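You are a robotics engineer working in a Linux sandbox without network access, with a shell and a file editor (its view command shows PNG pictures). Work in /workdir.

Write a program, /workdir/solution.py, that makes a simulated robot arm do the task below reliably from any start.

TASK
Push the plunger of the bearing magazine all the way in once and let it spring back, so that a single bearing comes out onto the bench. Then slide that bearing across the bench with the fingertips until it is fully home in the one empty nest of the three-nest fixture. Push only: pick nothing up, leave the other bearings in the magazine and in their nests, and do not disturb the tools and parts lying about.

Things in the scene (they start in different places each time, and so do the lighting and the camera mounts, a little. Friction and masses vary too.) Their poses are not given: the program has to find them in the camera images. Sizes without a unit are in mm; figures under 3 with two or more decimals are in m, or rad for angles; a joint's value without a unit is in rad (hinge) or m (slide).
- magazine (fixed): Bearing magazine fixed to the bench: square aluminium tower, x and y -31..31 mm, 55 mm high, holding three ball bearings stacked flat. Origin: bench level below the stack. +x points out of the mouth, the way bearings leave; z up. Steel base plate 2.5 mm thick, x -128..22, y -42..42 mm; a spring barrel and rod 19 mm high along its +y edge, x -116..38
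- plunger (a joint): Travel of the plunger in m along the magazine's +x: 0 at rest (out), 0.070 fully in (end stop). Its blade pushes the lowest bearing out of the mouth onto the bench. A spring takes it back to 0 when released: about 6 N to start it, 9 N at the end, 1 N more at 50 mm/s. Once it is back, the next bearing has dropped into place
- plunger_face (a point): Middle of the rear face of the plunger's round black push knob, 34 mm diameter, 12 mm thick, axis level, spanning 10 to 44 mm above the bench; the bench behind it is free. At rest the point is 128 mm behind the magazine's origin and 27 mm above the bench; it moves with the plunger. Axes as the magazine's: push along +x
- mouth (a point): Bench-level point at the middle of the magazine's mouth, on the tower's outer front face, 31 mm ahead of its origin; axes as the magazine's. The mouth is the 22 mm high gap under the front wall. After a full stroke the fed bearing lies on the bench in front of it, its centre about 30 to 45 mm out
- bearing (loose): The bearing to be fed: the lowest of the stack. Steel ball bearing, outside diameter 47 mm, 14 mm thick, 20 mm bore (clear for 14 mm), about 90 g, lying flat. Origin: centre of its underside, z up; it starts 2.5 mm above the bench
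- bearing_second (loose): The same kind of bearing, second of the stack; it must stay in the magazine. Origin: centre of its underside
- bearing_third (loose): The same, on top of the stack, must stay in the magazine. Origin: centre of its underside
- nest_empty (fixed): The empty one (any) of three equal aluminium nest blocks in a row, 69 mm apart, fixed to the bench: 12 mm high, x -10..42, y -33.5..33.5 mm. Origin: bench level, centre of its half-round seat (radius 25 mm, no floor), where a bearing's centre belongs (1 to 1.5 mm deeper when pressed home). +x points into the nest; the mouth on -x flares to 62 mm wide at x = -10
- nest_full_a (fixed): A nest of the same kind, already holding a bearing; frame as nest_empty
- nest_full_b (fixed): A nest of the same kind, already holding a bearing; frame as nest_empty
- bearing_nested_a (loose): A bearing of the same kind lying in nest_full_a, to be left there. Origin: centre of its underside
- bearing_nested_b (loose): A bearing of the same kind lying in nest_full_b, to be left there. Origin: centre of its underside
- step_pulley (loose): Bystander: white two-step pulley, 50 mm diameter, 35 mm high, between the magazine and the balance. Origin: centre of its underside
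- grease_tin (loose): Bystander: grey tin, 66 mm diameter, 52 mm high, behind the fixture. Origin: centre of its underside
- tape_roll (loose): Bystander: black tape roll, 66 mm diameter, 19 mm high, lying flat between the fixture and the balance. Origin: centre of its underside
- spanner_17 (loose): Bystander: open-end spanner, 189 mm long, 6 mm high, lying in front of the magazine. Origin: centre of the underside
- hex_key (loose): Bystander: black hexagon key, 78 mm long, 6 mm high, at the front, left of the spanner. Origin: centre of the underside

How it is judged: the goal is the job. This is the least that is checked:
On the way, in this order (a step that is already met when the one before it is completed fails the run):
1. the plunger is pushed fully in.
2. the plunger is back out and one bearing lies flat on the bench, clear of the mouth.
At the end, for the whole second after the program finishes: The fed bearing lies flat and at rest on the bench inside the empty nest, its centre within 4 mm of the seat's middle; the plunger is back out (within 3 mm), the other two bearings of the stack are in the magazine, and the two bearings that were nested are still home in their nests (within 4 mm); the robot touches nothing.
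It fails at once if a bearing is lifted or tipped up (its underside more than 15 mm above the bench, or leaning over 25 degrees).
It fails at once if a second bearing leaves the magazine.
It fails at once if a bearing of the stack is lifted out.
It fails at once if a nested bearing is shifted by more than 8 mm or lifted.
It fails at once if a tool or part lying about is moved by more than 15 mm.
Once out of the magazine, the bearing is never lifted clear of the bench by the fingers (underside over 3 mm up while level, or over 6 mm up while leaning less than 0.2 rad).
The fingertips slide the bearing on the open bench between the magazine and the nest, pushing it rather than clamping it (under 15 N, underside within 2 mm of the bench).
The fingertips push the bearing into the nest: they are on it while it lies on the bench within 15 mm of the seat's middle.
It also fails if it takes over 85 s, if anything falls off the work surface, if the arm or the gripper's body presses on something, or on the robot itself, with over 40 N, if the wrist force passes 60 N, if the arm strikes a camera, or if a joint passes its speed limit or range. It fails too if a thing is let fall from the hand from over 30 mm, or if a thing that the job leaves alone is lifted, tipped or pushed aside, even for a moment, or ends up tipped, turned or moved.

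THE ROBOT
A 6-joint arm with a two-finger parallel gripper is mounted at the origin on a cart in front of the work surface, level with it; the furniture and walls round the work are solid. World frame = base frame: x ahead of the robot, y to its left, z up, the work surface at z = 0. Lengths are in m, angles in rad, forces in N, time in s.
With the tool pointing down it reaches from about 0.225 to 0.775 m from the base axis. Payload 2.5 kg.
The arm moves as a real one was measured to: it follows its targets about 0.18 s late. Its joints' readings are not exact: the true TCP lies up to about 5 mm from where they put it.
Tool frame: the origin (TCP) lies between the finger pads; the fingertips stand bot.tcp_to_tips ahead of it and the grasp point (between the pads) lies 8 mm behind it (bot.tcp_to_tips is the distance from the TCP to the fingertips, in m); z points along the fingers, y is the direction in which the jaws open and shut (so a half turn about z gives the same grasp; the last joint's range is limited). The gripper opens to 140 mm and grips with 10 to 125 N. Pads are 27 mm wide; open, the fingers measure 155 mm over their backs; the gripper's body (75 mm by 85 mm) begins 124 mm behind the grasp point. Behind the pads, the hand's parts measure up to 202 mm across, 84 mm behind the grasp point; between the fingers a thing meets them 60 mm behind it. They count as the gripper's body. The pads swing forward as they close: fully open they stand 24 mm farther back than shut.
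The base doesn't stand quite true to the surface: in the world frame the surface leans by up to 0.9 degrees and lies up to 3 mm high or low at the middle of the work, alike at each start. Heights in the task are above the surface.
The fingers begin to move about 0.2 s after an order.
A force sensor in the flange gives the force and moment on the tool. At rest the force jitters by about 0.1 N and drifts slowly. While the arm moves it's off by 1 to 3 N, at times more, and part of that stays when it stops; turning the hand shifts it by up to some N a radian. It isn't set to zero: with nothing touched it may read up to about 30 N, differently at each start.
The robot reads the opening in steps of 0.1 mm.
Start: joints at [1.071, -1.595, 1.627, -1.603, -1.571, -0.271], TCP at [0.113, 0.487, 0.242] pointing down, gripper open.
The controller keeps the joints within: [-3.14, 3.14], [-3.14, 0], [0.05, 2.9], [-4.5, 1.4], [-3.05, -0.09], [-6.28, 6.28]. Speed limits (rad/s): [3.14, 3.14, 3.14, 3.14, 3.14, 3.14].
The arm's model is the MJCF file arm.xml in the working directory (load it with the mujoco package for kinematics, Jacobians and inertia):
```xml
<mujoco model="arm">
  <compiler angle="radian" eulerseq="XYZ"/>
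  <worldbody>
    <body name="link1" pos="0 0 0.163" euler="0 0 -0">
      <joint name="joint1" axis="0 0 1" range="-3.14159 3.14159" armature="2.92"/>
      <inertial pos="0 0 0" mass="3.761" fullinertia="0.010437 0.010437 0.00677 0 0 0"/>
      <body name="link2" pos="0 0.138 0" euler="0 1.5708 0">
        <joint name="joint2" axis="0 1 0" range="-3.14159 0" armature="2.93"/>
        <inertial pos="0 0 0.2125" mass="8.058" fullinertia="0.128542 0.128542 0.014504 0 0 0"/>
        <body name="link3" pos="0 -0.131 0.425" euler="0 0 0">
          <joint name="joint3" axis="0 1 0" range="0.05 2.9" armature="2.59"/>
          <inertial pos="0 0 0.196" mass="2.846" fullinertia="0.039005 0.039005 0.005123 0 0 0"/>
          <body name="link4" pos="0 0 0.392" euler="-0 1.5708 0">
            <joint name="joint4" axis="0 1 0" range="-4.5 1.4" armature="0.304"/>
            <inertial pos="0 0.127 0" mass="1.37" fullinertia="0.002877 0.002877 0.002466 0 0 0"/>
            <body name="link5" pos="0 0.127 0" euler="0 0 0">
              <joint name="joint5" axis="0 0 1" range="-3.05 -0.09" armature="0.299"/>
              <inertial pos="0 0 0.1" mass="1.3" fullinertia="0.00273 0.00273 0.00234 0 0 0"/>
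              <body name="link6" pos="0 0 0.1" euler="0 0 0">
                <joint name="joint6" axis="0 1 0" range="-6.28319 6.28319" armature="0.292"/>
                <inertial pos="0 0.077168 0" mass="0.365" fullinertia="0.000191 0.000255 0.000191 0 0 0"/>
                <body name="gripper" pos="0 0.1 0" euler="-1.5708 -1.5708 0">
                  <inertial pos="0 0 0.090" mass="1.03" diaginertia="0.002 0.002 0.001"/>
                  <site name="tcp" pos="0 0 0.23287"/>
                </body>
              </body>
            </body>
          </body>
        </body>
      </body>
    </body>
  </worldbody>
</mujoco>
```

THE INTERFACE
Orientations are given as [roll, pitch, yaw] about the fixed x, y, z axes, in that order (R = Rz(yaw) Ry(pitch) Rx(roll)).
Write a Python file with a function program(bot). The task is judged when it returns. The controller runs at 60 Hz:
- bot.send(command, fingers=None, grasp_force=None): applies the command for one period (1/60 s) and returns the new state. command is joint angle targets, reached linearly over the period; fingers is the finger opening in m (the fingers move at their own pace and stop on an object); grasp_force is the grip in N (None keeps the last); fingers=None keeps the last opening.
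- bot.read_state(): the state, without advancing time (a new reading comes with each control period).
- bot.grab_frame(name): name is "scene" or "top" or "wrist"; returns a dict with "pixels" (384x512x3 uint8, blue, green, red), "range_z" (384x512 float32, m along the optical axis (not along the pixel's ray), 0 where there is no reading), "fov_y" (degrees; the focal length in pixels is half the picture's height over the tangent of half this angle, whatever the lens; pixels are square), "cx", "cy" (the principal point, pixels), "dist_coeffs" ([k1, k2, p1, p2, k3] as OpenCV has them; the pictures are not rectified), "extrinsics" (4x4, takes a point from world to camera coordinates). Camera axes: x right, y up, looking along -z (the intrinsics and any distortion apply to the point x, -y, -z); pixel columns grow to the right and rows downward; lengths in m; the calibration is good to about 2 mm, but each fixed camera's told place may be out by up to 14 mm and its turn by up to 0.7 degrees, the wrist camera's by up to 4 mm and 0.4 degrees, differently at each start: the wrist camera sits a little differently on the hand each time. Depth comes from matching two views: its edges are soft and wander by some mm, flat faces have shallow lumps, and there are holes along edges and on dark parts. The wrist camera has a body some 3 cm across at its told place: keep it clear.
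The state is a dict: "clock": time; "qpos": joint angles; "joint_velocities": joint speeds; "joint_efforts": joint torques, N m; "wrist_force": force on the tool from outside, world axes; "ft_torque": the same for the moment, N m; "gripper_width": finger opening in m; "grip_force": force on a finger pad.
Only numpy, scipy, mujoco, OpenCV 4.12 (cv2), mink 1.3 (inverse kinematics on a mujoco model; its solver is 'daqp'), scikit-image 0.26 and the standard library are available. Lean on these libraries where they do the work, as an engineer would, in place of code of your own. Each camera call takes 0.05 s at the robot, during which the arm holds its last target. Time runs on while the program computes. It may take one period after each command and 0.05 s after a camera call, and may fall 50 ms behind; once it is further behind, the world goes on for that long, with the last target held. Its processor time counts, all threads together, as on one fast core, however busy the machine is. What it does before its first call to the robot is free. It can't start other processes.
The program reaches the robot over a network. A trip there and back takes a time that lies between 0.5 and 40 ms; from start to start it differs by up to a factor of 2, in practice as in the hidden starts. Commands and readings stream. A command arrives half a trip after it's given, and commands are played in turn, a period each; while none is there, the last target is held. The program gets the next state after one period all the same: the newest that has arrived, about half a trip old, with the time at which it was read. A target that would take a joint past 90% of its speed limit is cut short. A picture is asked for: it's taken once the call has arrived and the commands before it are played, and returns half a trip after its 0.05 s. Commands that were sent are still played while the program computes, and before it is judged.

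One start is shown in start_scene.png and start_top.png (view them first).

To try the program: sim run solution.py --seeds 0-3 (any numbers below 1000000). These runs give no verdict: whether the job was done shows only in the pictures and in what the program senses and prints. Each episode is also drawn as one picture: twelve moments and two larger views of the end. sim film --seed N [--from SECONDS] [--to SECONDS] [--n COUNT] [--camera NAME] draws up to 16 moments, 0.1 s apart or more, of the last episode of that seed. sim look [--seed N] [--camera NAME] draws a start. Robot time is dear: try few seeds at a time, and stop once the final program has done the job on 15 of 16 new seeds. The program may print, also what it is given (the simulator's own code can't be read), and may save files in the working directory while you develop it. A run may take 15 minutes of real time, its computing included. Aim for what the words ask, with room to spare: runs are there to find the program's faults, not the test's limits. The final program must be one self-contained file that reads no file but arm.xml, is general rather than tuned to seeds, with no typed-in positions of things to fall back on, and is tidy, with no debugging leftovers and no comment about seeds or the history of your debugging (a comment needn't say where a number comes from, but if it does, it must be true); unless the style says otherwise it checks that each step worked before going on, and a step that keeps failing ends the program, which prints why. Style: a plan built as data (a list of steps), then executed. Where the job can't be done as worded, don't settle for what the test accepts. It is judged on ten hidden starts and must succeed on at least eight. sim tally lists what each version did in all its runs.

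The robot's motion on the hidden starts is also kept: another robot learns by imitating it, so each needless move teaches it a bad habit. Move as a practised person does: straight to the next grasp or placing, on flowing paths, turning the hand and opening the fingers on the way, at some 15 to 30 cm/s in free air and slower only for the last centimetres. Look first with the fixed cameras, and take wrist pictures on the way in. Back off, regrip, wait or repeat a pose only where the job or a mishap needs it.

View /workdir/start_scene.png

View /workdir/start_top.png

```bash
cd /workdir; ls -la; cat arm.xml | head -5; sim --help; sim run --help; nproc
```

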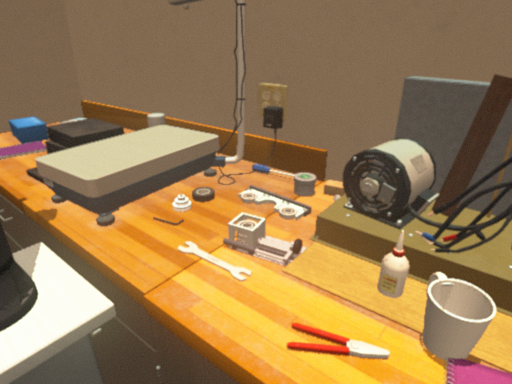

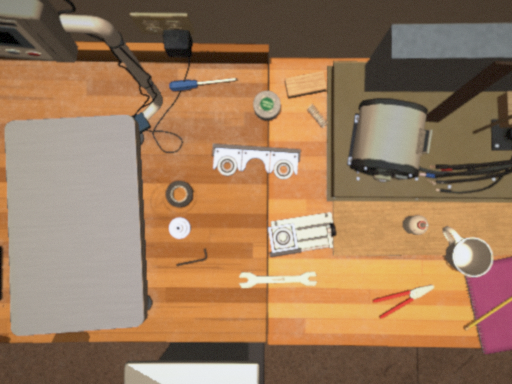

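```text
total 616
drwxr-xr-x  3 agent agent   4096 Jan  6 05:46 .
drwxr-xr-x 23 root  root    4096 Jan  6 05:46 ..
-rw-r--r--  1 agent agent   1910 Jan  1  1970 arm.xml
drwxr-xr-x  2 agent agent   4096 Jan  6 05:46 pics
-rw-r--r--  1 agent agent 322763 Jan  1  1970 start_scene.png
-rw-r--r--  1 agent agent 290255 Jan  1  1970 start_top.png
<mujoco model="arm">
  <compiler angle="radian" eulerseq="XYZ"/>
  <worldbody>
    <body name="link1" pos="0 0 0.163" euler="0 0 -0">
      <joint name="joint1" axis="0 0 1" range="-3.14159 3.14159" armature="2.92"/>
usage: sim [-h] {run,look,film,tally} ...

positional arguments:
  {run,look,film,tally}

options:
  -h, --help            show this help message and exit
usage: sim run [-h] [--seeds SEEDS] [--film] program

positional arguments:
  program

options:
  -h, --help     show this help message and exit
  --seeds SEEDS
  --film
4
```

```bash
cd /workdir; mkdir -p dev; cat > dev/cap.py <<'E'
import numpy as np, pickle, time,os
def program(bot):
    d={n:bot.grab_frame(n) for n in ("top","scene","wrist")}
    d['top2']=bot.grab_frame('top')
    d['state']=bot.read_state(); d['tt']=bot.tcp_to_tips
    print(d['state'],d['tt'],[a for a in dir(bot) if a[0]!='_'])
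    for n in ("top","scene","wrist"):
        print(n,{k:v for k,v in d[n].items() if k not in('pixels','range_z')})
    pickle.dump(d,open('dev/cap_%d.pkl'%(time.time()*1000),'wb'))
E
sim run dev/cap.py --seeds 0-5; ls dev pics; sim look --help; sim film --help
```

```text
seed 0: ran (1.57 s)
  peaks (forces smoothed over 0.04 s; joint_speed as a share of its limit): {'wrist_N': 0.02, 'joint_speed': 0.0}
  printed:
    {'clock': 0.2583, 'qpos': array([ 1.0707  , -1.5945  ,  1.6272  , -1.603512, -1.5708  , -0.271284]), 'joint_velocities': array([ 7.69804637e-04, -7.46622281e-05,  5.02550122e-04, -3.68516748e-04,
           -5.68804952e-04,  3.38509465e-04]), 'joint_efforts': array([  0.1157086 , -22.7066744 , -23.67886964,  -2.56973794,
            -0.02401172,  -0.04326594]), 'wrist_force': array([  5.15136497,   9.64120827, -15.81425753]), 'ft_torque': array([ 0.25430749, -0.31108718, -0.10687611]), 'grip_force': 0.0, 'gripper_width': 0.13999999999999999} 0.011 ['PlanningError', 'grab_frame', 'read_state', 'send', 'tcp_to_tips']
    top {'fov_y': 37.52765404004918, 'cx': 260.07803498757386, 'cy': 185.9453794012052, 'dist_coeffs': array([0.09365786, 0.        , 0.        , 0.        , 0.        ]), 'extrinsics': array([[-0.00300916, -0.99998709,  0.00409354, -0.13433491],
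           [ 0.99814894, -0.00275492,  0.06075452, -0.57887804],
           [-0.06074246,  0.00426878,  0.99814434, -1.33135898],
           [ 0.        ,  0.        ,  0.        ,  1.        ]])}
    scene {'fov_y': 59.248490031093475, 'cx': 253.24123768269106, 'cy': 192.35187519847324, 'dist_coeffs': array([-0.05384647,  0.        ,  0.        ,  0.        ,  0.        ]), 'extrinsics': array([[ 0.61663972, -0.78664328, -0.03078652, -0.47169452],
           [ 0.3650517 ,  0.25107377,  0.89649273, -0.20365893],
           [-0.69749029, -0.5640517 ,  0.44198752, -0.57189301],
           [ 0.        ,  0.        ,  0.        ,  1.        ]])}
    wrist {'fov_y': 52.63197799293184, 'cx': 257.22521696864, 'cy': 187.14303018951082, 'dist_coeffs': array([-0.01093597,  0.        ,  0.        ,  0.        ,  0.        ]), 'extrinsics': array([[ 9.74116522e-01, -2.26045983e-01, -4.64074060e-04,
            -3.04308383e-03],
           [ 2.19359000e-01,  9.45791510e-01, -2.39499580e-01,
            -4.54735020e-01],
           [ 5.45768354e-02,  2.33198699e-01,  9.70896357e-01,
            -5.81715792e-01],
           [ 0.00000000e+00,  0.00000000e+00,  0.00000000e+00,
             1.00000000e+00]])}
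seed 1: ran (1.59 s)
  peaks (forces smoothed over 0.04 s; joint_speed as a share of its limit): {'wrist_N': 0.02, 'joint_speed': 0.0}
  printed:
    {'clock': 0.2833, 'qpos': array([ 1.0707  , -1.594488,  1.6272  , -1.6035  , -1.5708  , -0.271296]), 'joint_velocities': array([6.24018377e-04, 1.05674896e-04, 5.36323095e-05, 6.57472281e-04,
           1.95942538e-04, 4.59140435e-05]), 'joint_efforts': array([ 7.79001772e-02, -2.27168994e+01, -2.36858304e+01, -2.65053274e+00,
           -2.04016019e-02,  1.33456076e-02]), 'wrist_force': array([ 1.34469723, -9.49548793, -4.0649514 ]), 'ft_torque': array([-0.11157783,  0.03188301, -0.09468377]), 'grip_force': 0.0, 'gripper_width': 0.13999999999999999} 0.011 ['PlanningError', 'grab_frame', 'read_state', 'send', 'tcp_to_tips']
    top {'fov_y': 37.52765404004918, 'cx': 260.07803498757386, 'cy': 185.9453794012052, 'dist_coeffs': array([0.09365786, 0.        , 0.        , 0.        , 0.        ]), 'extrinsics': array([[-0.01902886, -0.99981168,  0.00380817, -0.1338234 ],
           [ 0.99913803, -0.01887521,  0.03697184, -0.53868884],
           [-0.036893  ,  0.00450842,  0.99930905, -1.33425676],
           [ 0.        ,  0.        ,  0.        ,  1.        ]])}
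    scene {'fov_y': 59.248490031093475, 'cx': 253.24123768269106, 'cy': 192.35187519847324, 'dist_coeffs': array([-0.05384647,  0.        ,  0.        ,  0.        ,  0.        ]), 'extrinsics': array([[ 6.24378670e-01, -7.81121449e-01, -7.46706731e-04,
            -4.76627013e-01],
           [ 3.42453644e-01,  2.72876177e-01,  8.99035090e-01,
            -1.99375472e-01],
           [-7.02051834e-01, -5.61594047e-01,  4.37875951e-01,
            -5.41129313e-01],
           [ 0.00000000e+00,  0.00000000e+00,  0.00000000e+00,
             1.00000000e+00]])}
    wrist {'fov_y': 52.63197799293184, 'cx': 257.22521696864, 'cy': 187.14303018951082, 'dist_coeffs': array([-0.01093597,  0.        ,  0.        ,  0.        ,  0.        ]), 'extrinsics': array([[ 9.74116446e-01, -2.26046309e-01, -4.64120336e-04,
            -3.04623986e-03],
           [ 2.19359283e-01,  9.45791342e-01, -2.39499982e-01,
            -4.54734637e-01],
           [ 5.45770480e-02,  2.33199062e-01,  9.70896258e-01,
            -5.81715214e-01],
           [ 0.00000000e+00,  0.00000000e+00,  0.00000000e+00,
             1.00000000e+00]])}
seed 2: ran (1.57 s)
  peaks (forces smoothed over 0.04 s; joint_speed as a share of its limit): {'wrist_N': 0.02, 'joint_speed': 0.0}
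  printed:
    {'clock': 0.2583, 'qpos': array([ 1.0707  , -1.5945  ,  1.627188, -1.603488, -1.5708  , -0.271308]), 'joint_velocities': array([ 0.00053849,  0.00053874,  0.00015095,  0.00035836, -0.00158105,
           -0.00045079]), 'joint_efforts': array([ 1.19767580e-01, -2.27478401e+01, -2.36621339e+01, -2.60707266e+00,
            6.22489524e-02, -1.22069138e-02]), 'wrist_force': array([ -0.28856859,  -3.34561042, -13.75823495]), 'ft_torque': array([ 0.08776123,  0.20272009, -0.05048667]), 'grip_force': 0.0, 'gripper_width': 0.13999999999999999} 0.011 ['PlanningError', 'grab_frame', 'read_state', 'send', 'tcp_to_tips']
    top {'fov_y': 37.52765404004918, 'cx': 260.07803498757386, 'cy': 185.9453794012052, 'dist_coeffs': array([0.09365786, 0.        , 0.        , 0.        , 0.        ]), 'extrinsics': array([[-0.03065791, -0.99952355, -0.00357287, -0.12943134],
           [ 0.99758266, -0.03082101,  0.06228075, -0.5697094 ],
           [-0.0623612 , -0.00165483,  0.99805227, -1.359208  ],
           [ 0.        ,  0.        ,  0.        ,  1.        ]])}
    scene {'fov_y': 59.248490031093475, 'cx': 253.24123768269106, 'cy': 192.35187519847324, 'dist_coeffs': array([-0.05384647,  0.        ,  0.        ,  0.        ,  0.        ]), 'extrinsics': array([[ 0.62522316, -0.78044092,  0.00282315, -0.47224702],
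           [ 0.34751554,  0.28163532,  0.89437939, -0.18349255],
           [-0.69880537, -0.55820562,  0.44730028, -0.57231289],
           [ 0.        ,  0.        ,  0.        ,  1.        ]])}
    wrist {'fov_y': 52.63197799293184, 'cx': 257.22521696864, 'cy': 187.14303018951082, 'dist_coeffs': array([-0.01093597,  0.        ,  0.        ,  0.        ,  0.        ]), 'extrinsics': array([[ 9.74116522e-01, -2.26045983e-01, -4.64074060e-04,
            -3.04648404e-03],
           [ 2.19359000e-01,  9.45791510e-01, -2.39499580e-01,
            -4.54737830e-01],
           [ 5.45768354e-02,  2.33198699e-01,  9.70896357e-01,
            -5.81713589e-01],
           [ 0.00000000e+00,  0.00000000e+00,  0.00000000e+00,
             1.00000000e+00]])}
seed 3: ran (1.56 s)
  peaks (forces smoothed over 0.04 s; joint_speed as a share of its limit): {'wrist_N': 0.02, 'joint_speed': 0.0}
  printed:
    {'clock': 0.25, 'qpos': array([ 1.0707  , -1.5945  ,  1.6272  , -1.6035  , -1.570788, -0.271308]), 'joint_velocities': array([-6.97496826e-04,  2.41048820e-04, -3.97522465e-04,  2.70999935e-04,
           -1.18605695e-04, -3.30818079e-06]), 'joint_efforts': array([  0.13074581, -22.6955819 , -23.61615907,  -2.65170162,
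            -0.03458721,   0.0476407 ]), 'wrist_force': array([4.55487627, 0.25292374, 0.86462417]), 'ft_torque': array([ 0.01008542, -0.06147532, -0.02764613]), 'grip_force': 0.0, 'gripper_width': 0.13999999999999999} 0.011 ['PlanningError', 'grab_frame', 'read_state', 'send', 'tcp_to_tips']
    top {'fov_y': 37.52765404004918, 'cx': 260.07803498757386, 'cy': 185.9453794012052, 'dist_coeffs': array([0.09365786, 0.        , 0.        , 0.        , 0.        ]), 'extrinsics': array([[-0.01221623, -0.99991451,  0.00466161, -0.14953678],
           [ 0.99893323, -0.01199635,  0.04459238, -0.55696229],
           [-0.04453265,  0.00520139,  0.99899439, -1.3606957 ],
           [ 0.        ,  0.        ,  0.        ,  1.        ]])}
    scene {'fov_y': 59.248490031093475, 'cx': 253.24123768269106, 'cy': 192.35187519847324, 'dist_coeffs': array([-0.05384647,  0.        ,  0.        ,  0.        ,  0.        ]), 'extrinsics': array([[ 0.65353261, -0.75622743,  0.0318621 , -0.46579808],
           [ 0.31510227,  0.31010355,  0.89696508, -0.18014727],
           [-0.68819015, -0.57615611,  0.44095176, -0.5666304 ],
           [ 0.        ,  0.        ,  0.        ,  1.        ]])}
    wrist {'fov_y': 52.63197799293184, 'cx': 257.22521696864, 'cy': 187.14303018951082, 'dist_coeffs': array([-0.01093597,  0.        ,  0.        ,  0.        ,  0.        ]), 'extrinsics': array([[ 9.74116527e-01, -2.26045960e-01, -4.64096260e-04,
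            -3.04382825e-03],
           [ 2.19358963e-01,  9.45791478e-01, -2.39499741e-01,
            -4.54734863e-01],
           [ 5.45768872e-02,  2.33198852e-01,  9.70896317e-01,
            -5.81715664e-01],
           [ 0.00000000e+00,  0.00000000e+00,  0.00000000e+00,
             1.00000000e+00]])}
seed 4: ran (1.55 s)
  peaks (forces smoothed over 0.04 s; joint_speed as a share of its limit): {'wrist_N': 0.02, 'joint_speed': 0.0}
  printed:
    {'clock': 0.2417, 'qpos': array([ 1.0707  , -1.5945  ,  1.627188, -1.6035  , -1.5708  , -0.271296]), 'joint_velocities': array([ 2.47426709e-04, -1.14655870e-04,  5.57788077e-04,  5.77998842e-04,
            6.47422942e-05, -7.94680982e-04]), 'joint_efforts': array([ 8.30962323e-02, -2.27108521e+01, -2.36930004e+01, -2.60703796e+00,
            3.74515061e-02, -1.36974309e-02]), 'wrist_force': array([-11.85351188,  -1.14535034,  -3.39818634]), 'ft_torque': array([-1.16757591e-04,  3.71206782e-01, -1.37703181e-01]), 'grip_force': 0.0, 'gripper_width': 0.13999999999999999} 0.011 ['PlanningError', 'grab_frame', 'read_state', 'send', 'tcp_to_tips']
    top {'fov_y': 37.52765404004918, 'cx': 260.07803498757386, 'cy': 185.9453794012052, 'dist_coeffs': array([0.09365786, 0.        , 0.        , 0.        , 0.        ]), 'extrinsics': array([[-0.03820024, -0.99923428,  0.00846182, -0.13348716],
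           [ 0.99728231, -0.03758903,  0.06336454, -0.5796183 ],
           [-0.06299795,  0.01085936,  0.99795457, -1.31171172],
           [ 0.        ,  0.        ,  0.        ,  1.        ]])}
    scene {'fov_y': 59.248490031093475, 'cx': 253.24123768269106, 'cy': 192.35187519847324, 'dist_coeffs': array([-0.05384647,  0.        ,  0.        ,  0.        ,  0.        ]), 'extrinsics': array([[ 0.61949717, -0.78496754,  0.0070153 , -0.47103518],
           [ 0.36997302,  0.29984167,  0.87932641, -0.19813298],
           [-0.69234617, -0.54214475,  0.47616788, -0.56086363],
           [ 0.        ,  0.        ,  0.        ,  1.        ]])}
    wrist {'fov_y': 52.63197799293184, 'cx': 257.22521696864, 'cy': 187.14303018951082, 'dist_coeffs': array([-0.01093597,  0.        ,  0.        ,  0.        ,  0.        ]), 'extrinsics': array([[ 9.74116527e-01, -2.26045960e-01, -4.64096260e-04,
            -3.04777485e-03],
           [ 2.19358963e-01,  9.45791478e-01, -2.39499741e-01,
            -4.54734128e-01],
           [ 5.45768872e-02,  2.33198852e-01,  9.70896317e-01,
            -5.81715195e-01],
           [ 0.00000000e+00,  0.00000000e+00,  0.00000000e+00,
             1.00000000e+00]])}
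seed 5: ran (1.56 s)
  peaks (forces smoothed over 0.04 s; joint_speed as a share of its limit): {'wrist_N': 0.02, 'joint_speed': 0.0}
  printed:
    {'clock': 0.25, 'qpos': array([ 1.0707  , -1.594512,  1.627188, -1.6035  , -1.570788, -0.271308]), 'joint_velocities': array([-7.51506913e-04,  7.32069437e-04,  2.92840065e-04, -2.78629712e-05,
           -2.33866581e-04, -4.46585053e-04]), 'joint_efforts': array([ 7.51292076e-02, -2.27087611e+01, -2.37472007e+01, -2.62080340e+00,
           -1.51034120e-04,  5.89592336e-02]), 'wrist_force': array([  1.96485496, -11.36504296,  -2.33248588]), 'ft_torque': array([-0.64082931, -0.20507924,  0.45398338]), 'grip_force': 0.0, 'gripper_width': 0.13999999999999999} 0.011 ['PlanningError', 'grab_frame', 'read_state', 'send', 'tcp_to_tips']
    top {'fov_y': 37.52765404004918, 'cx': 260.07803498757386, 'cy': 185.9453794012052, 'dist_coeffs': array([0.09365786, 0.        , 0.        , 0.        , 0.        ]), 'extrinsics': array([[-0.02527383, -0.99966441,  0.0056825 , -0.13807098],
           [ 0.99716946, -0.0248073 ,  0.07097648, -0.56721571],
           [-0.07081169,  0.00746026,  0.9974618 , -1.34152647],
           [ 0.        ,  0.        ,  0.        ,  1.        ]])}
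    scene {'fov_y': 59.248490031093475, 'cx': 253.24123768269106, 'cy': 192.35187519847324, 'dist_coeffs': array([-0.05384647,  0.        ,  0.        ,  0.        ,  0.        ]), 'extrinsics': array([[ 0.61146215, -0.79124598, -0.00662042, -0.46568798],
           [ 0.33495972,  0.25125319,  0.90811553, -0.21932653],
           [-0.71687936, -0.55749586,  0.41866735, -0.53170239],
           [ 0.        ,  0.        ,  0.        ,  1.        ]])}
    wrist {'fov_y': 52.63197799293184, 'cx': 257.22521696864, 'cy': 187.14303018951082, 'dist_coeffs': array([-0.01093597,  0.        ,  0.        ,  0.        ,  0.        ]), 'extrinsics': array([[ 9.74116522e-01, -2.26045983e-01, -4.64074060e-04,
            -3.04424770e-03],
           [ 2.19359000e-01,  9.45791510e-01, -2.39499580e-01,
            -4.54737811e-01],
           [ 5.45768354e-02,  2.33198699e-01,  9.70896357e-01,
            -5.81714082e-01],
           [ 0.00000000e+00,  0.00000000e+00,  0.00000000e+00,
             1.00000000e+00]])}
6 run
dev:
cap.py
cap_1799214387406.pkl
cap_1799214387538.pkl
cap_1799214387572.pkl
cap_1799214387826.pkl
cap_1799214394209.pkl
cap_1799214394332.pkl

pics:
usage: sim look [-h] [--seed SEED] [--camera CAMERA]

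options:
  -h, --help       show this help message and exit
  --seed SEED
  --camera CAMERA
usage: sim film [-h] [--seed SEED] [--from START] [--to STOP] [--n N]
                [--camera CAMERA]

options:
  -h, --help       show this help message and exit
  --seed SEED
  --from START
  --to STOP
  --n N
  --camera CAMERA
```

```bash
cd /workdir; cat > dev/v.py <<'E'
import numpy as np,pickle,glob,cv2
def cloud(f):
    H,W=f['range_z'].shape; fl=H/2/np.tan(np.radians(f['fov_y'])/2)
    K=np.array([[fl,0,f['cx']],[0,fl,f['cy']],[0,0,1]])
    uv=np.stack(np.meshgrid(np.arange(W),np.arange(H)),-1).reshape(-1,1,2).astype(np.float32)
    n=cv2.undistortPoints(uv,K,f['dist_coeffs']).reshape(H,W,2)
    z=f['range_z']; P=np.stack([n[...,0]*z,-n[...,1]*z,-z],-1)
    T=np.linalg.inv(f['extrinsics']); return P@T[:3,:3].T+T[:3,3]
if __name__=='__main__':
  rows=[]
  for p in sorted(glob.glob('dev/cap_*.pkl')):
    d=pickle.load(open(p,'rb')); f=d['top']; P=cloud(f)
    h=cv2.applyColorMap(np.clip((P[...,2]+.02)/.09*255,0,255).astype(np.uint8),cv2.COLORMAP_TURBO); h[f['range_z']==0]=0
    s=np.s_[80:310,150:370]
    rows.append(np.vstack([cv2.resize(x[s],None,fx=2.5,fy=2.5,interpolation=cv2.INTER_CUBIC) for x in(f['pixels'],h)]))
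    print(np.linalg.inv(f['extrinsics'])[:3,3],np.linalg.inv(d['scene']['extrinsics'])[:3,3],np.linalg.inv(d['wrist']['extrinsics'])[:3,3],P[235,285],P[165,255],P[200,255])
  cv2.imwrite('dev/a.png',np.hstack(rows[:3]));cv2.imwrite('dev/b.png',np.hstack(rows[3:]))
  cv2.imwrite('dev/c.png',np.hstack([d['wrist']['pixels'],cv2.resize(d['scene']['pixels'][150:310,150:350],None,fx=2.4,fy=2.4,interpolation=cv2.INTER_CUBIC)]))
E
python dev/v.py
```

View /workdir/dev/a.png

View /workdir/dev/b.png

View /workdir/dev/c.png

```text
[ 0.47960228 -0.14917796  1.39158013] [-0.04090903 -0.63635119  0.42144089] [0.13446655 0.56505339 0.45587267] [ 0.44561442 -0.20210463  0.05390689] [ 0.61824143 -0.13596543  0.0056254 ] [ 0.5321695  -0.13333505  0.00262362]
[ 0.49394598 -0.14912801  1.38486072] [-0.02877041 -0.62285254  0.42628379] [0.13446344 0.56505174 0.4558753 ] [ 0.43575332 -0.21493975  0.01627128] [ 0.60680552 -0.14451579  0.0063835 ] [ 0.52124526 -0.14350256  0.00607746]
[ 0.48645326 -0.13795069  1.3537608 ] [-0.01402823 -0.62179377  0.41583716] [0.13446596 0.56505093 0.45587477] [ 0.4188761  -0.200626    0.01486167] [ 0.58750833 -0.13280259 -0.00746956] [ 0.50311401 -0.13120983 -0.01012174]
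[ 0.49653224 -0.13024466  1.3646078 ] [-0.03367821 -0.64249913  0.42082649] [0.13446274 0.56505201 0.45587548] [ 0.46132119 -0.19549389  0.00332219] [ 0.63007985 -0.12394295  0.00404259] [ 0.54547692 -0.12373115  0.00352455]
[ 0.46712484 -0.14208759  1.37916497] [-0.02295034 -0.60978913  0.41869721] [0.1344644  0.56505399 0.45587316] [ 0.44451453 -0.20860138  0.02688221] [ 0.61818601 -0.14124647 -0.01252831] [ 0.53148332 -0.13911195 -0.01158607]
[ 0.49030868 -0.14092788  1.3468855 ] [-0.02320297 -0.61440808  0.44459326] [0.1344671  0.56505004 0.45587502] [ 0.45670102 -0.20985866  0.00752032] [ 0.6278378  -0.14541909 -0.01842683] [ 0.54268753 -0.14221497 -0.01157841]
```

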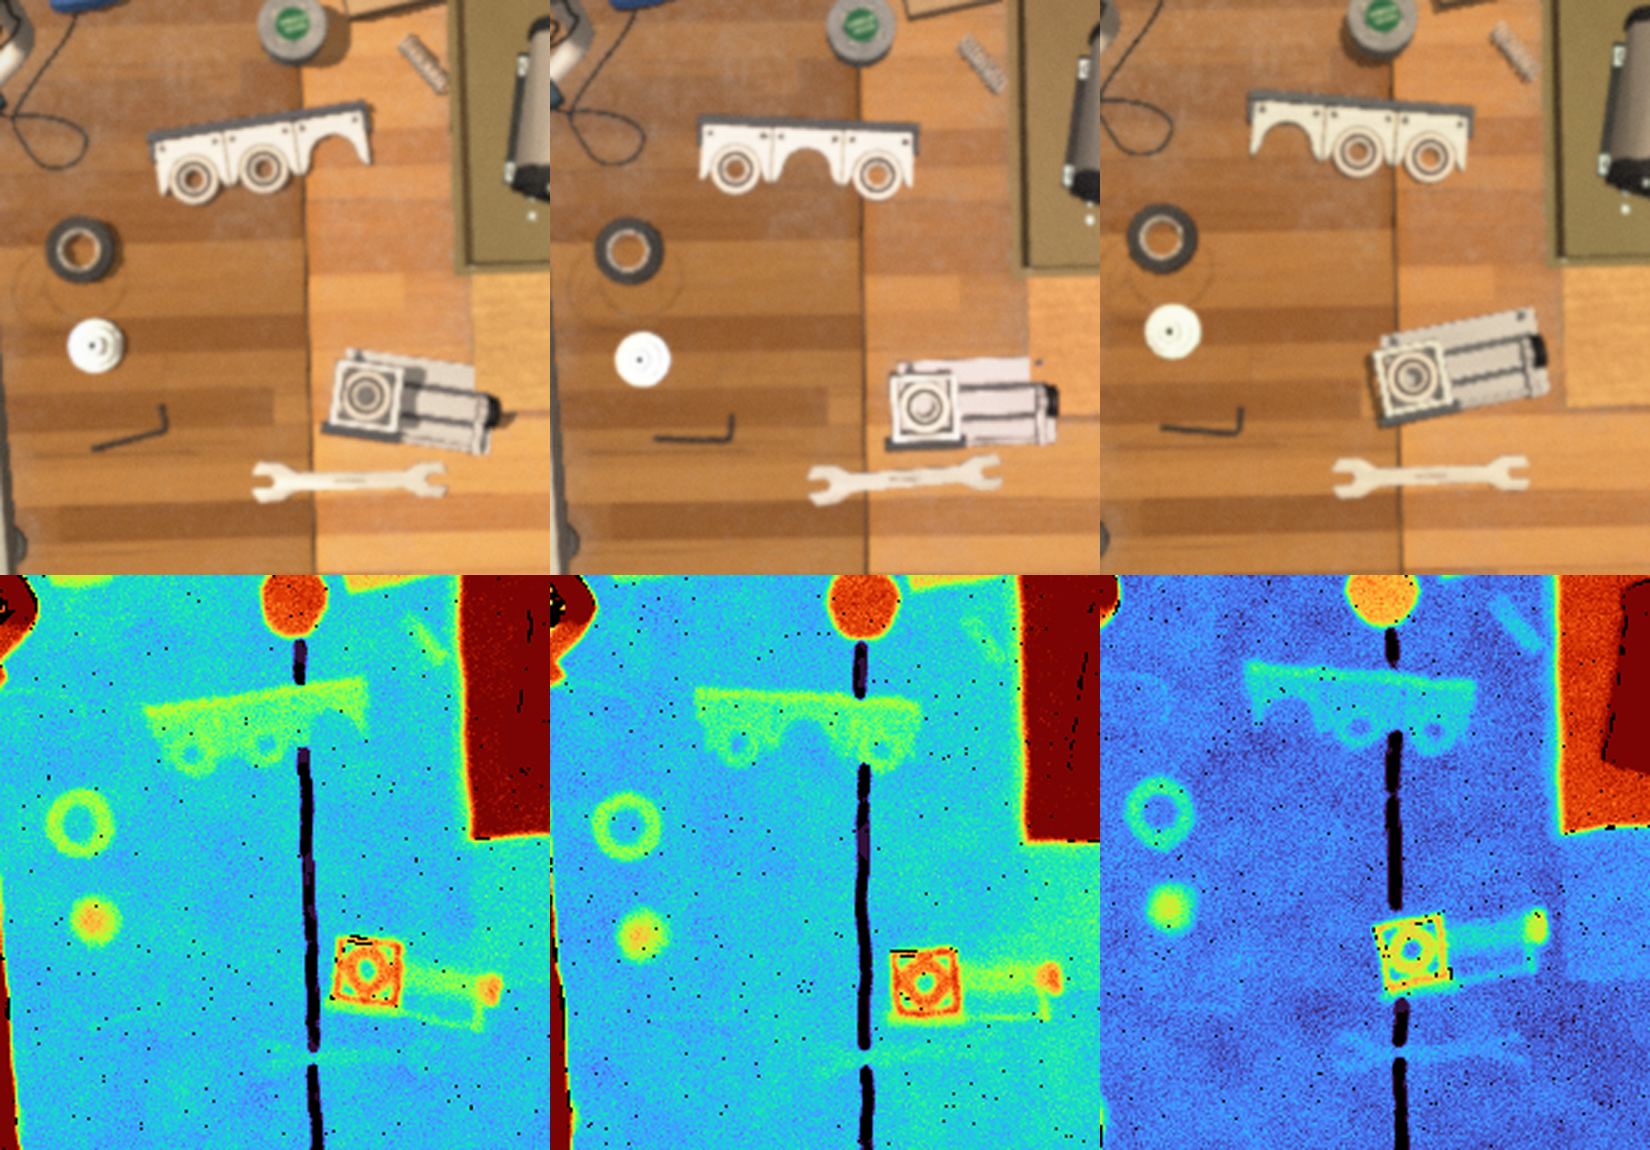

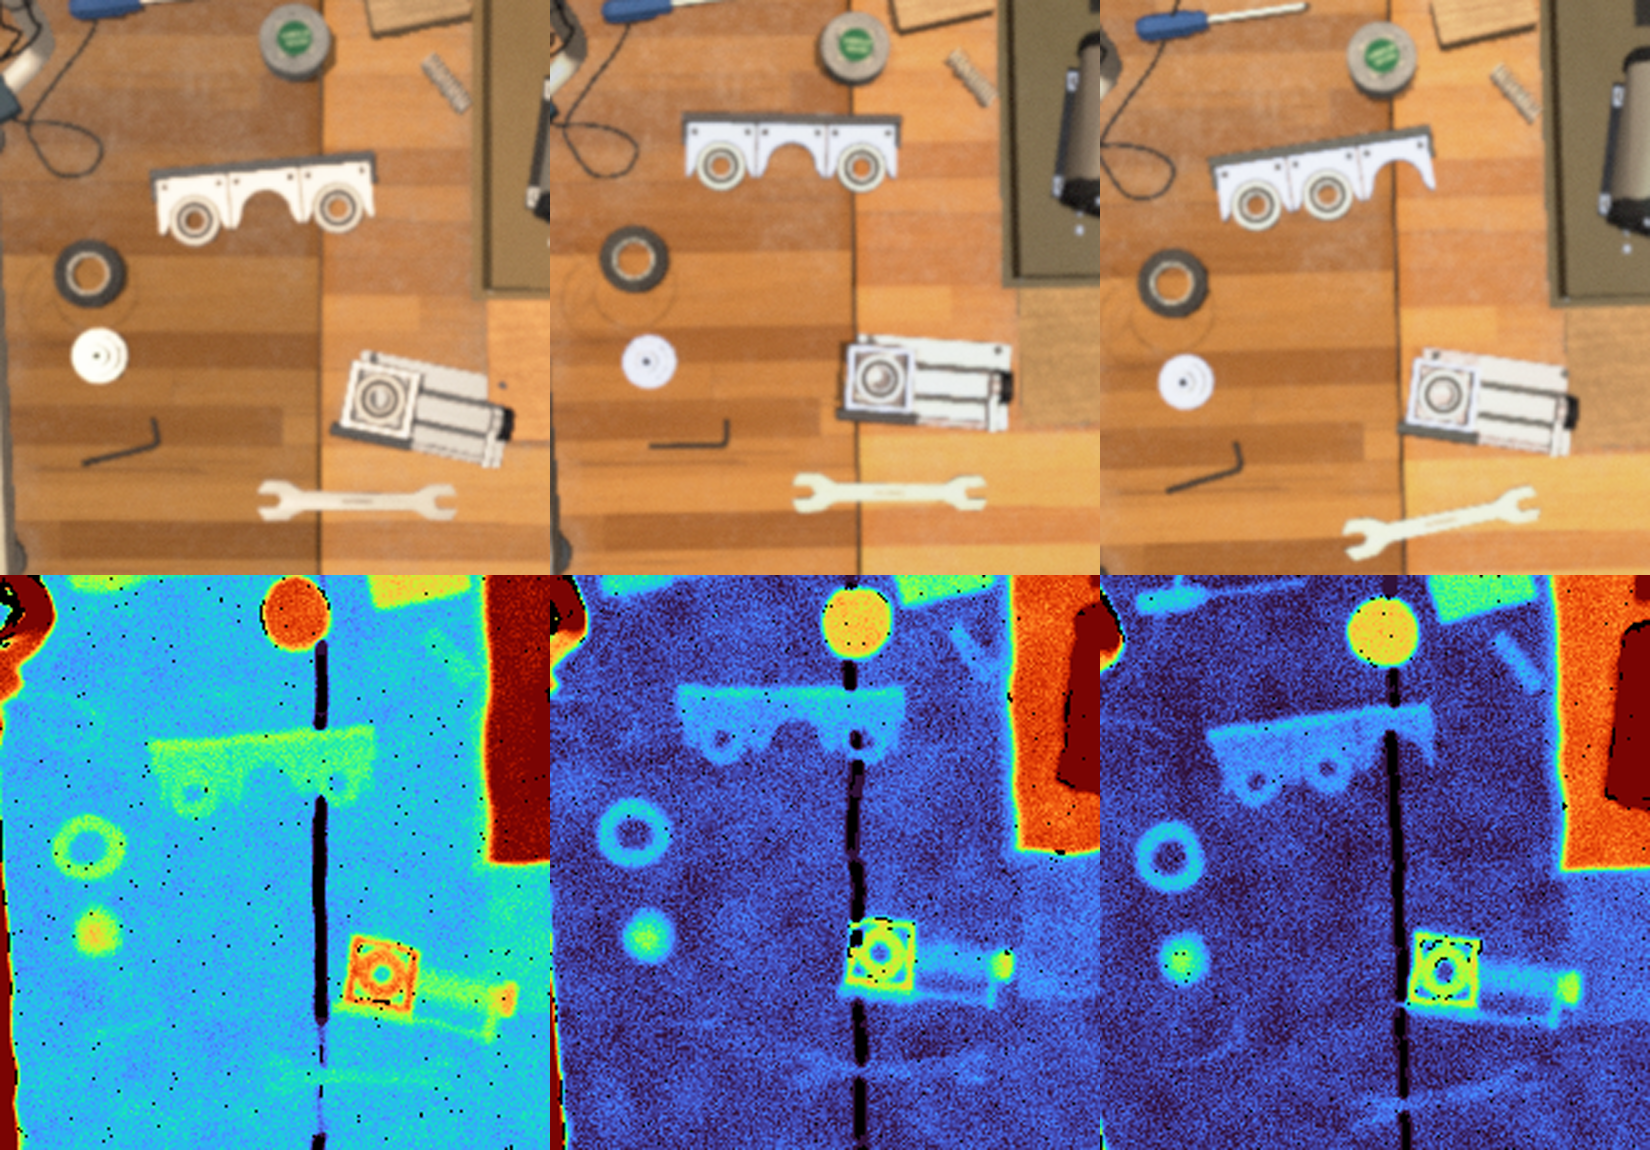

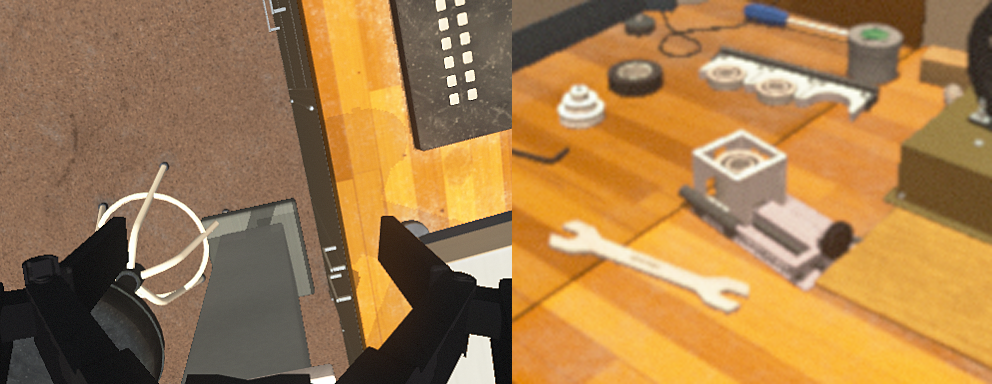

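```bash
cd /workdir; cat > dev/ex.py <<'E'
import numpy as np, pickle, time, mujoco, mink
from scipy.spatial.transform import Rotation as Ro
m=mujoco.MjModel.from_xml_path('arm.xml'); cfg=mink.Configuration(m)
task=mink.FrameTask('tcp','site',1.,1.)
def fk(q):
    cfg.update(q); return cfg.get_transform_frame_to_world('tcp','site').as_matrix()
def ik(q,p,yaw):
    T=np.eye(4);T[:3,:3]=Ro.from_euler('xyz',[np.pi,0,yaw]).as_matrix();T[:3,3]=p
    cfg.update(q);task.set_target(mink.SE3.from_matrix(T))
    for _ in range(3): cfg.integrate_inplace(mink.solve_ik(cfg,[task],1.,'daqp',1e-9,limits=[]),1.)
    return cfg.q.copy()
def program(bot):
    s=bot.read_state();q=s['qpos'].copy();T=fk(q);p=T[:3,3];yaw=np.arctan2(T[1,0],T[0,0])
    out=[];log=[]
    def snap(tag,c='wrist'):
        s0=bot.read_state();f=bot.grab_frame(c);out.append(dict(tag=tag,f=f,s0=s0,s=bot.read_state(),T=fk(bot.read_state()['qpos'])))
    snap('top','top');snap('start')
    print(T,yaw,np.linalg.inv(T)@np.linalg.inv(out[1]['f']['extrinsics']))
    y0=yaw; side=np.pi/2*np.sign(yaw)
    def go(p1,y1,dur,w,mid=False):
        nonlocal p,yaw,q
        n=int(dur*60);p1=np.array(p1)
        for i in range(1,n+31):
            u=min(i/n,1);u=u*u*(3-2*u);pc=p+(p1-p)*u
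            q=ik(q,pc,yaw+(y1-yaw)*u);s=bot.send(q,fingers=w);log.append(np.r_[s['clock'],pc,fk(s['qpos'])[:3,3],s['wrist_force'],s['gripper_width']])
            if mid and i==n//2: snap('moving')
        p,yaw=p1,y1
    go([.46,-.1,.22],side,3,0.0); snap('a')
    go([.46,-.32,.12],side,1.2,0.0,True); snap('b');snap('sc','scene')
    go([.42,-.14,.11],side-np.pi/2,1.5,0.028); snap('c');snap('sc','scene')
    go([.56,-.12,.04],side-np.pi/2,1.2,0.028); snap('d');snap('sc','scene')
    pickle.dump((out,np.array(log)),open('dev/ex_%d.pkl'%(time.time()*1000),'wb'))
E
sim run dev/ex.py --seeds 0; python -c "
import pickle,glob,cv2,numpy as np,sys
sys.path.insert(0,'dev');from v import cloud
o,l=pickle.load(open(sorted(glob.glob('dev/ex_*pkl'))[-1],'rb'))
ims=[]
for e in o:
  if e['tag'] in('top','sc'):continue
  f=e['f'];P=cloud(f);h=cv2.applyColorMap(np.clip((P[...,2]+.02)/.09*255,0,255).astype(np.uint8),cv2.COLORMAP_TURBO); h[f['range_z']==0]=0
  ims.append(np.vstack([f['pixels'],h]));print(e['tag'],e['s0']['clock'],e['s']['clock'],e['T'][:3,3],(np.linalg.inv(e['T'])@np.linalg.inv(f['extrinsics']))[:3,3])
cv2.imwrite('dev/a.png',np.vstack([np.hstack(ims[:3]),np.hstack(ims[3:])]))
cv2.imwrite('dev/b.png',np.hstack([cv2.resize(e['f']['pixels'][20:300,140:360],None,fx=2.5,fy=2.5,interpolation=cv2.INTER_CUBIC) for e in o if e['tag']=='sc']))
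P=cloud(o[0]['f']);print(P[230,70],P[145,390],P[225,417],P[250,470],P[30,90],P[230,370],P[290,340])
"
```

View /workdir/dev/a.png

View /workdir/dev/b.png

```text
seed 0: ran (10.87 s)
  peaks (forces smoothed over 0.04 s; joint_speed as a share of its limit): {'wrist_N': 1.64, 'joint_speed': 0.55}
  printed:
    [[ 2.26794013e-01  9.73942748e-01 -7.14783308e-07  1.13404332e-01]
     [ 9.73942747e-01 -2.26794013e-01 -1.63481559e-05  4.86973295e-01]
     [-1.60842764e-05  3.01150586e-06 -1.00000000e+00  2.42186823e-01]
     [ 0.00000000e+00  0.00000000e+00  0.00000000e+00  1.00000000e+00]] 1.3420116732392098 [[ 7.67765330e-04  9.70899898e-01  2.39484445e-01  8.08167209e-02]
     [ 9.99999596e-01 -8.57273990e-04  2.69588317e-04  2.80268662e-03]
     [ 4.67047055e-04  2.39484141e-01 -9.70900164e-01 -2.13689877e-01]
     [ 0.00000000e+00  0.00000000e+00  0.00000000e+00  1.00000000e+00]]
seed 0 drawn, picture: /workdir/pics/film_7_0.png
1 run
start 0.0583 0.125 [0.11340353 0.48697555 0.2421985 ] [ 0.08081896  0.00280783 -0.21367654]
a 3.625 3.6917 [ 0.45999016 -0.09998729  0.21999298] [ 0.08083264  0.00279817 -0.21368583]
moving 4.2917 4.3583 [ 0.46076488 -0.17886831  0.1843216 ] [ 0.09335464  0.00272755 -0.21937134]
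b 5.4583 5.525 [ 0.45999002 -0.31996062  0.1200026 ] [ 0.08084234  0.00281173 -0.21369921]
c 7.5917 7.6583 [ 0.42000627 -0.14001203  0.11000311] [ 0.08081915  0.00281542 -0.21368554]
d 9.425 9.4917 [ 0.55997507 -0.1200052   0.04000376] [ 0.08079569  0.00280534 -0.21369201]
[0.47794718 0.27100527 0.13850589] [ 0.64957391 -0.40055917  0.2133532 ] [ 0.48503049 -0.50667169  0.01695737] [ 0.42845979 -0.61549688  0.04986807] [0.91336279 0.23460472 0.13412507] [ 0.47313333 -0.3972559   0.01162022] [ 0.33107608 -0.32531477  0.00263881]
```

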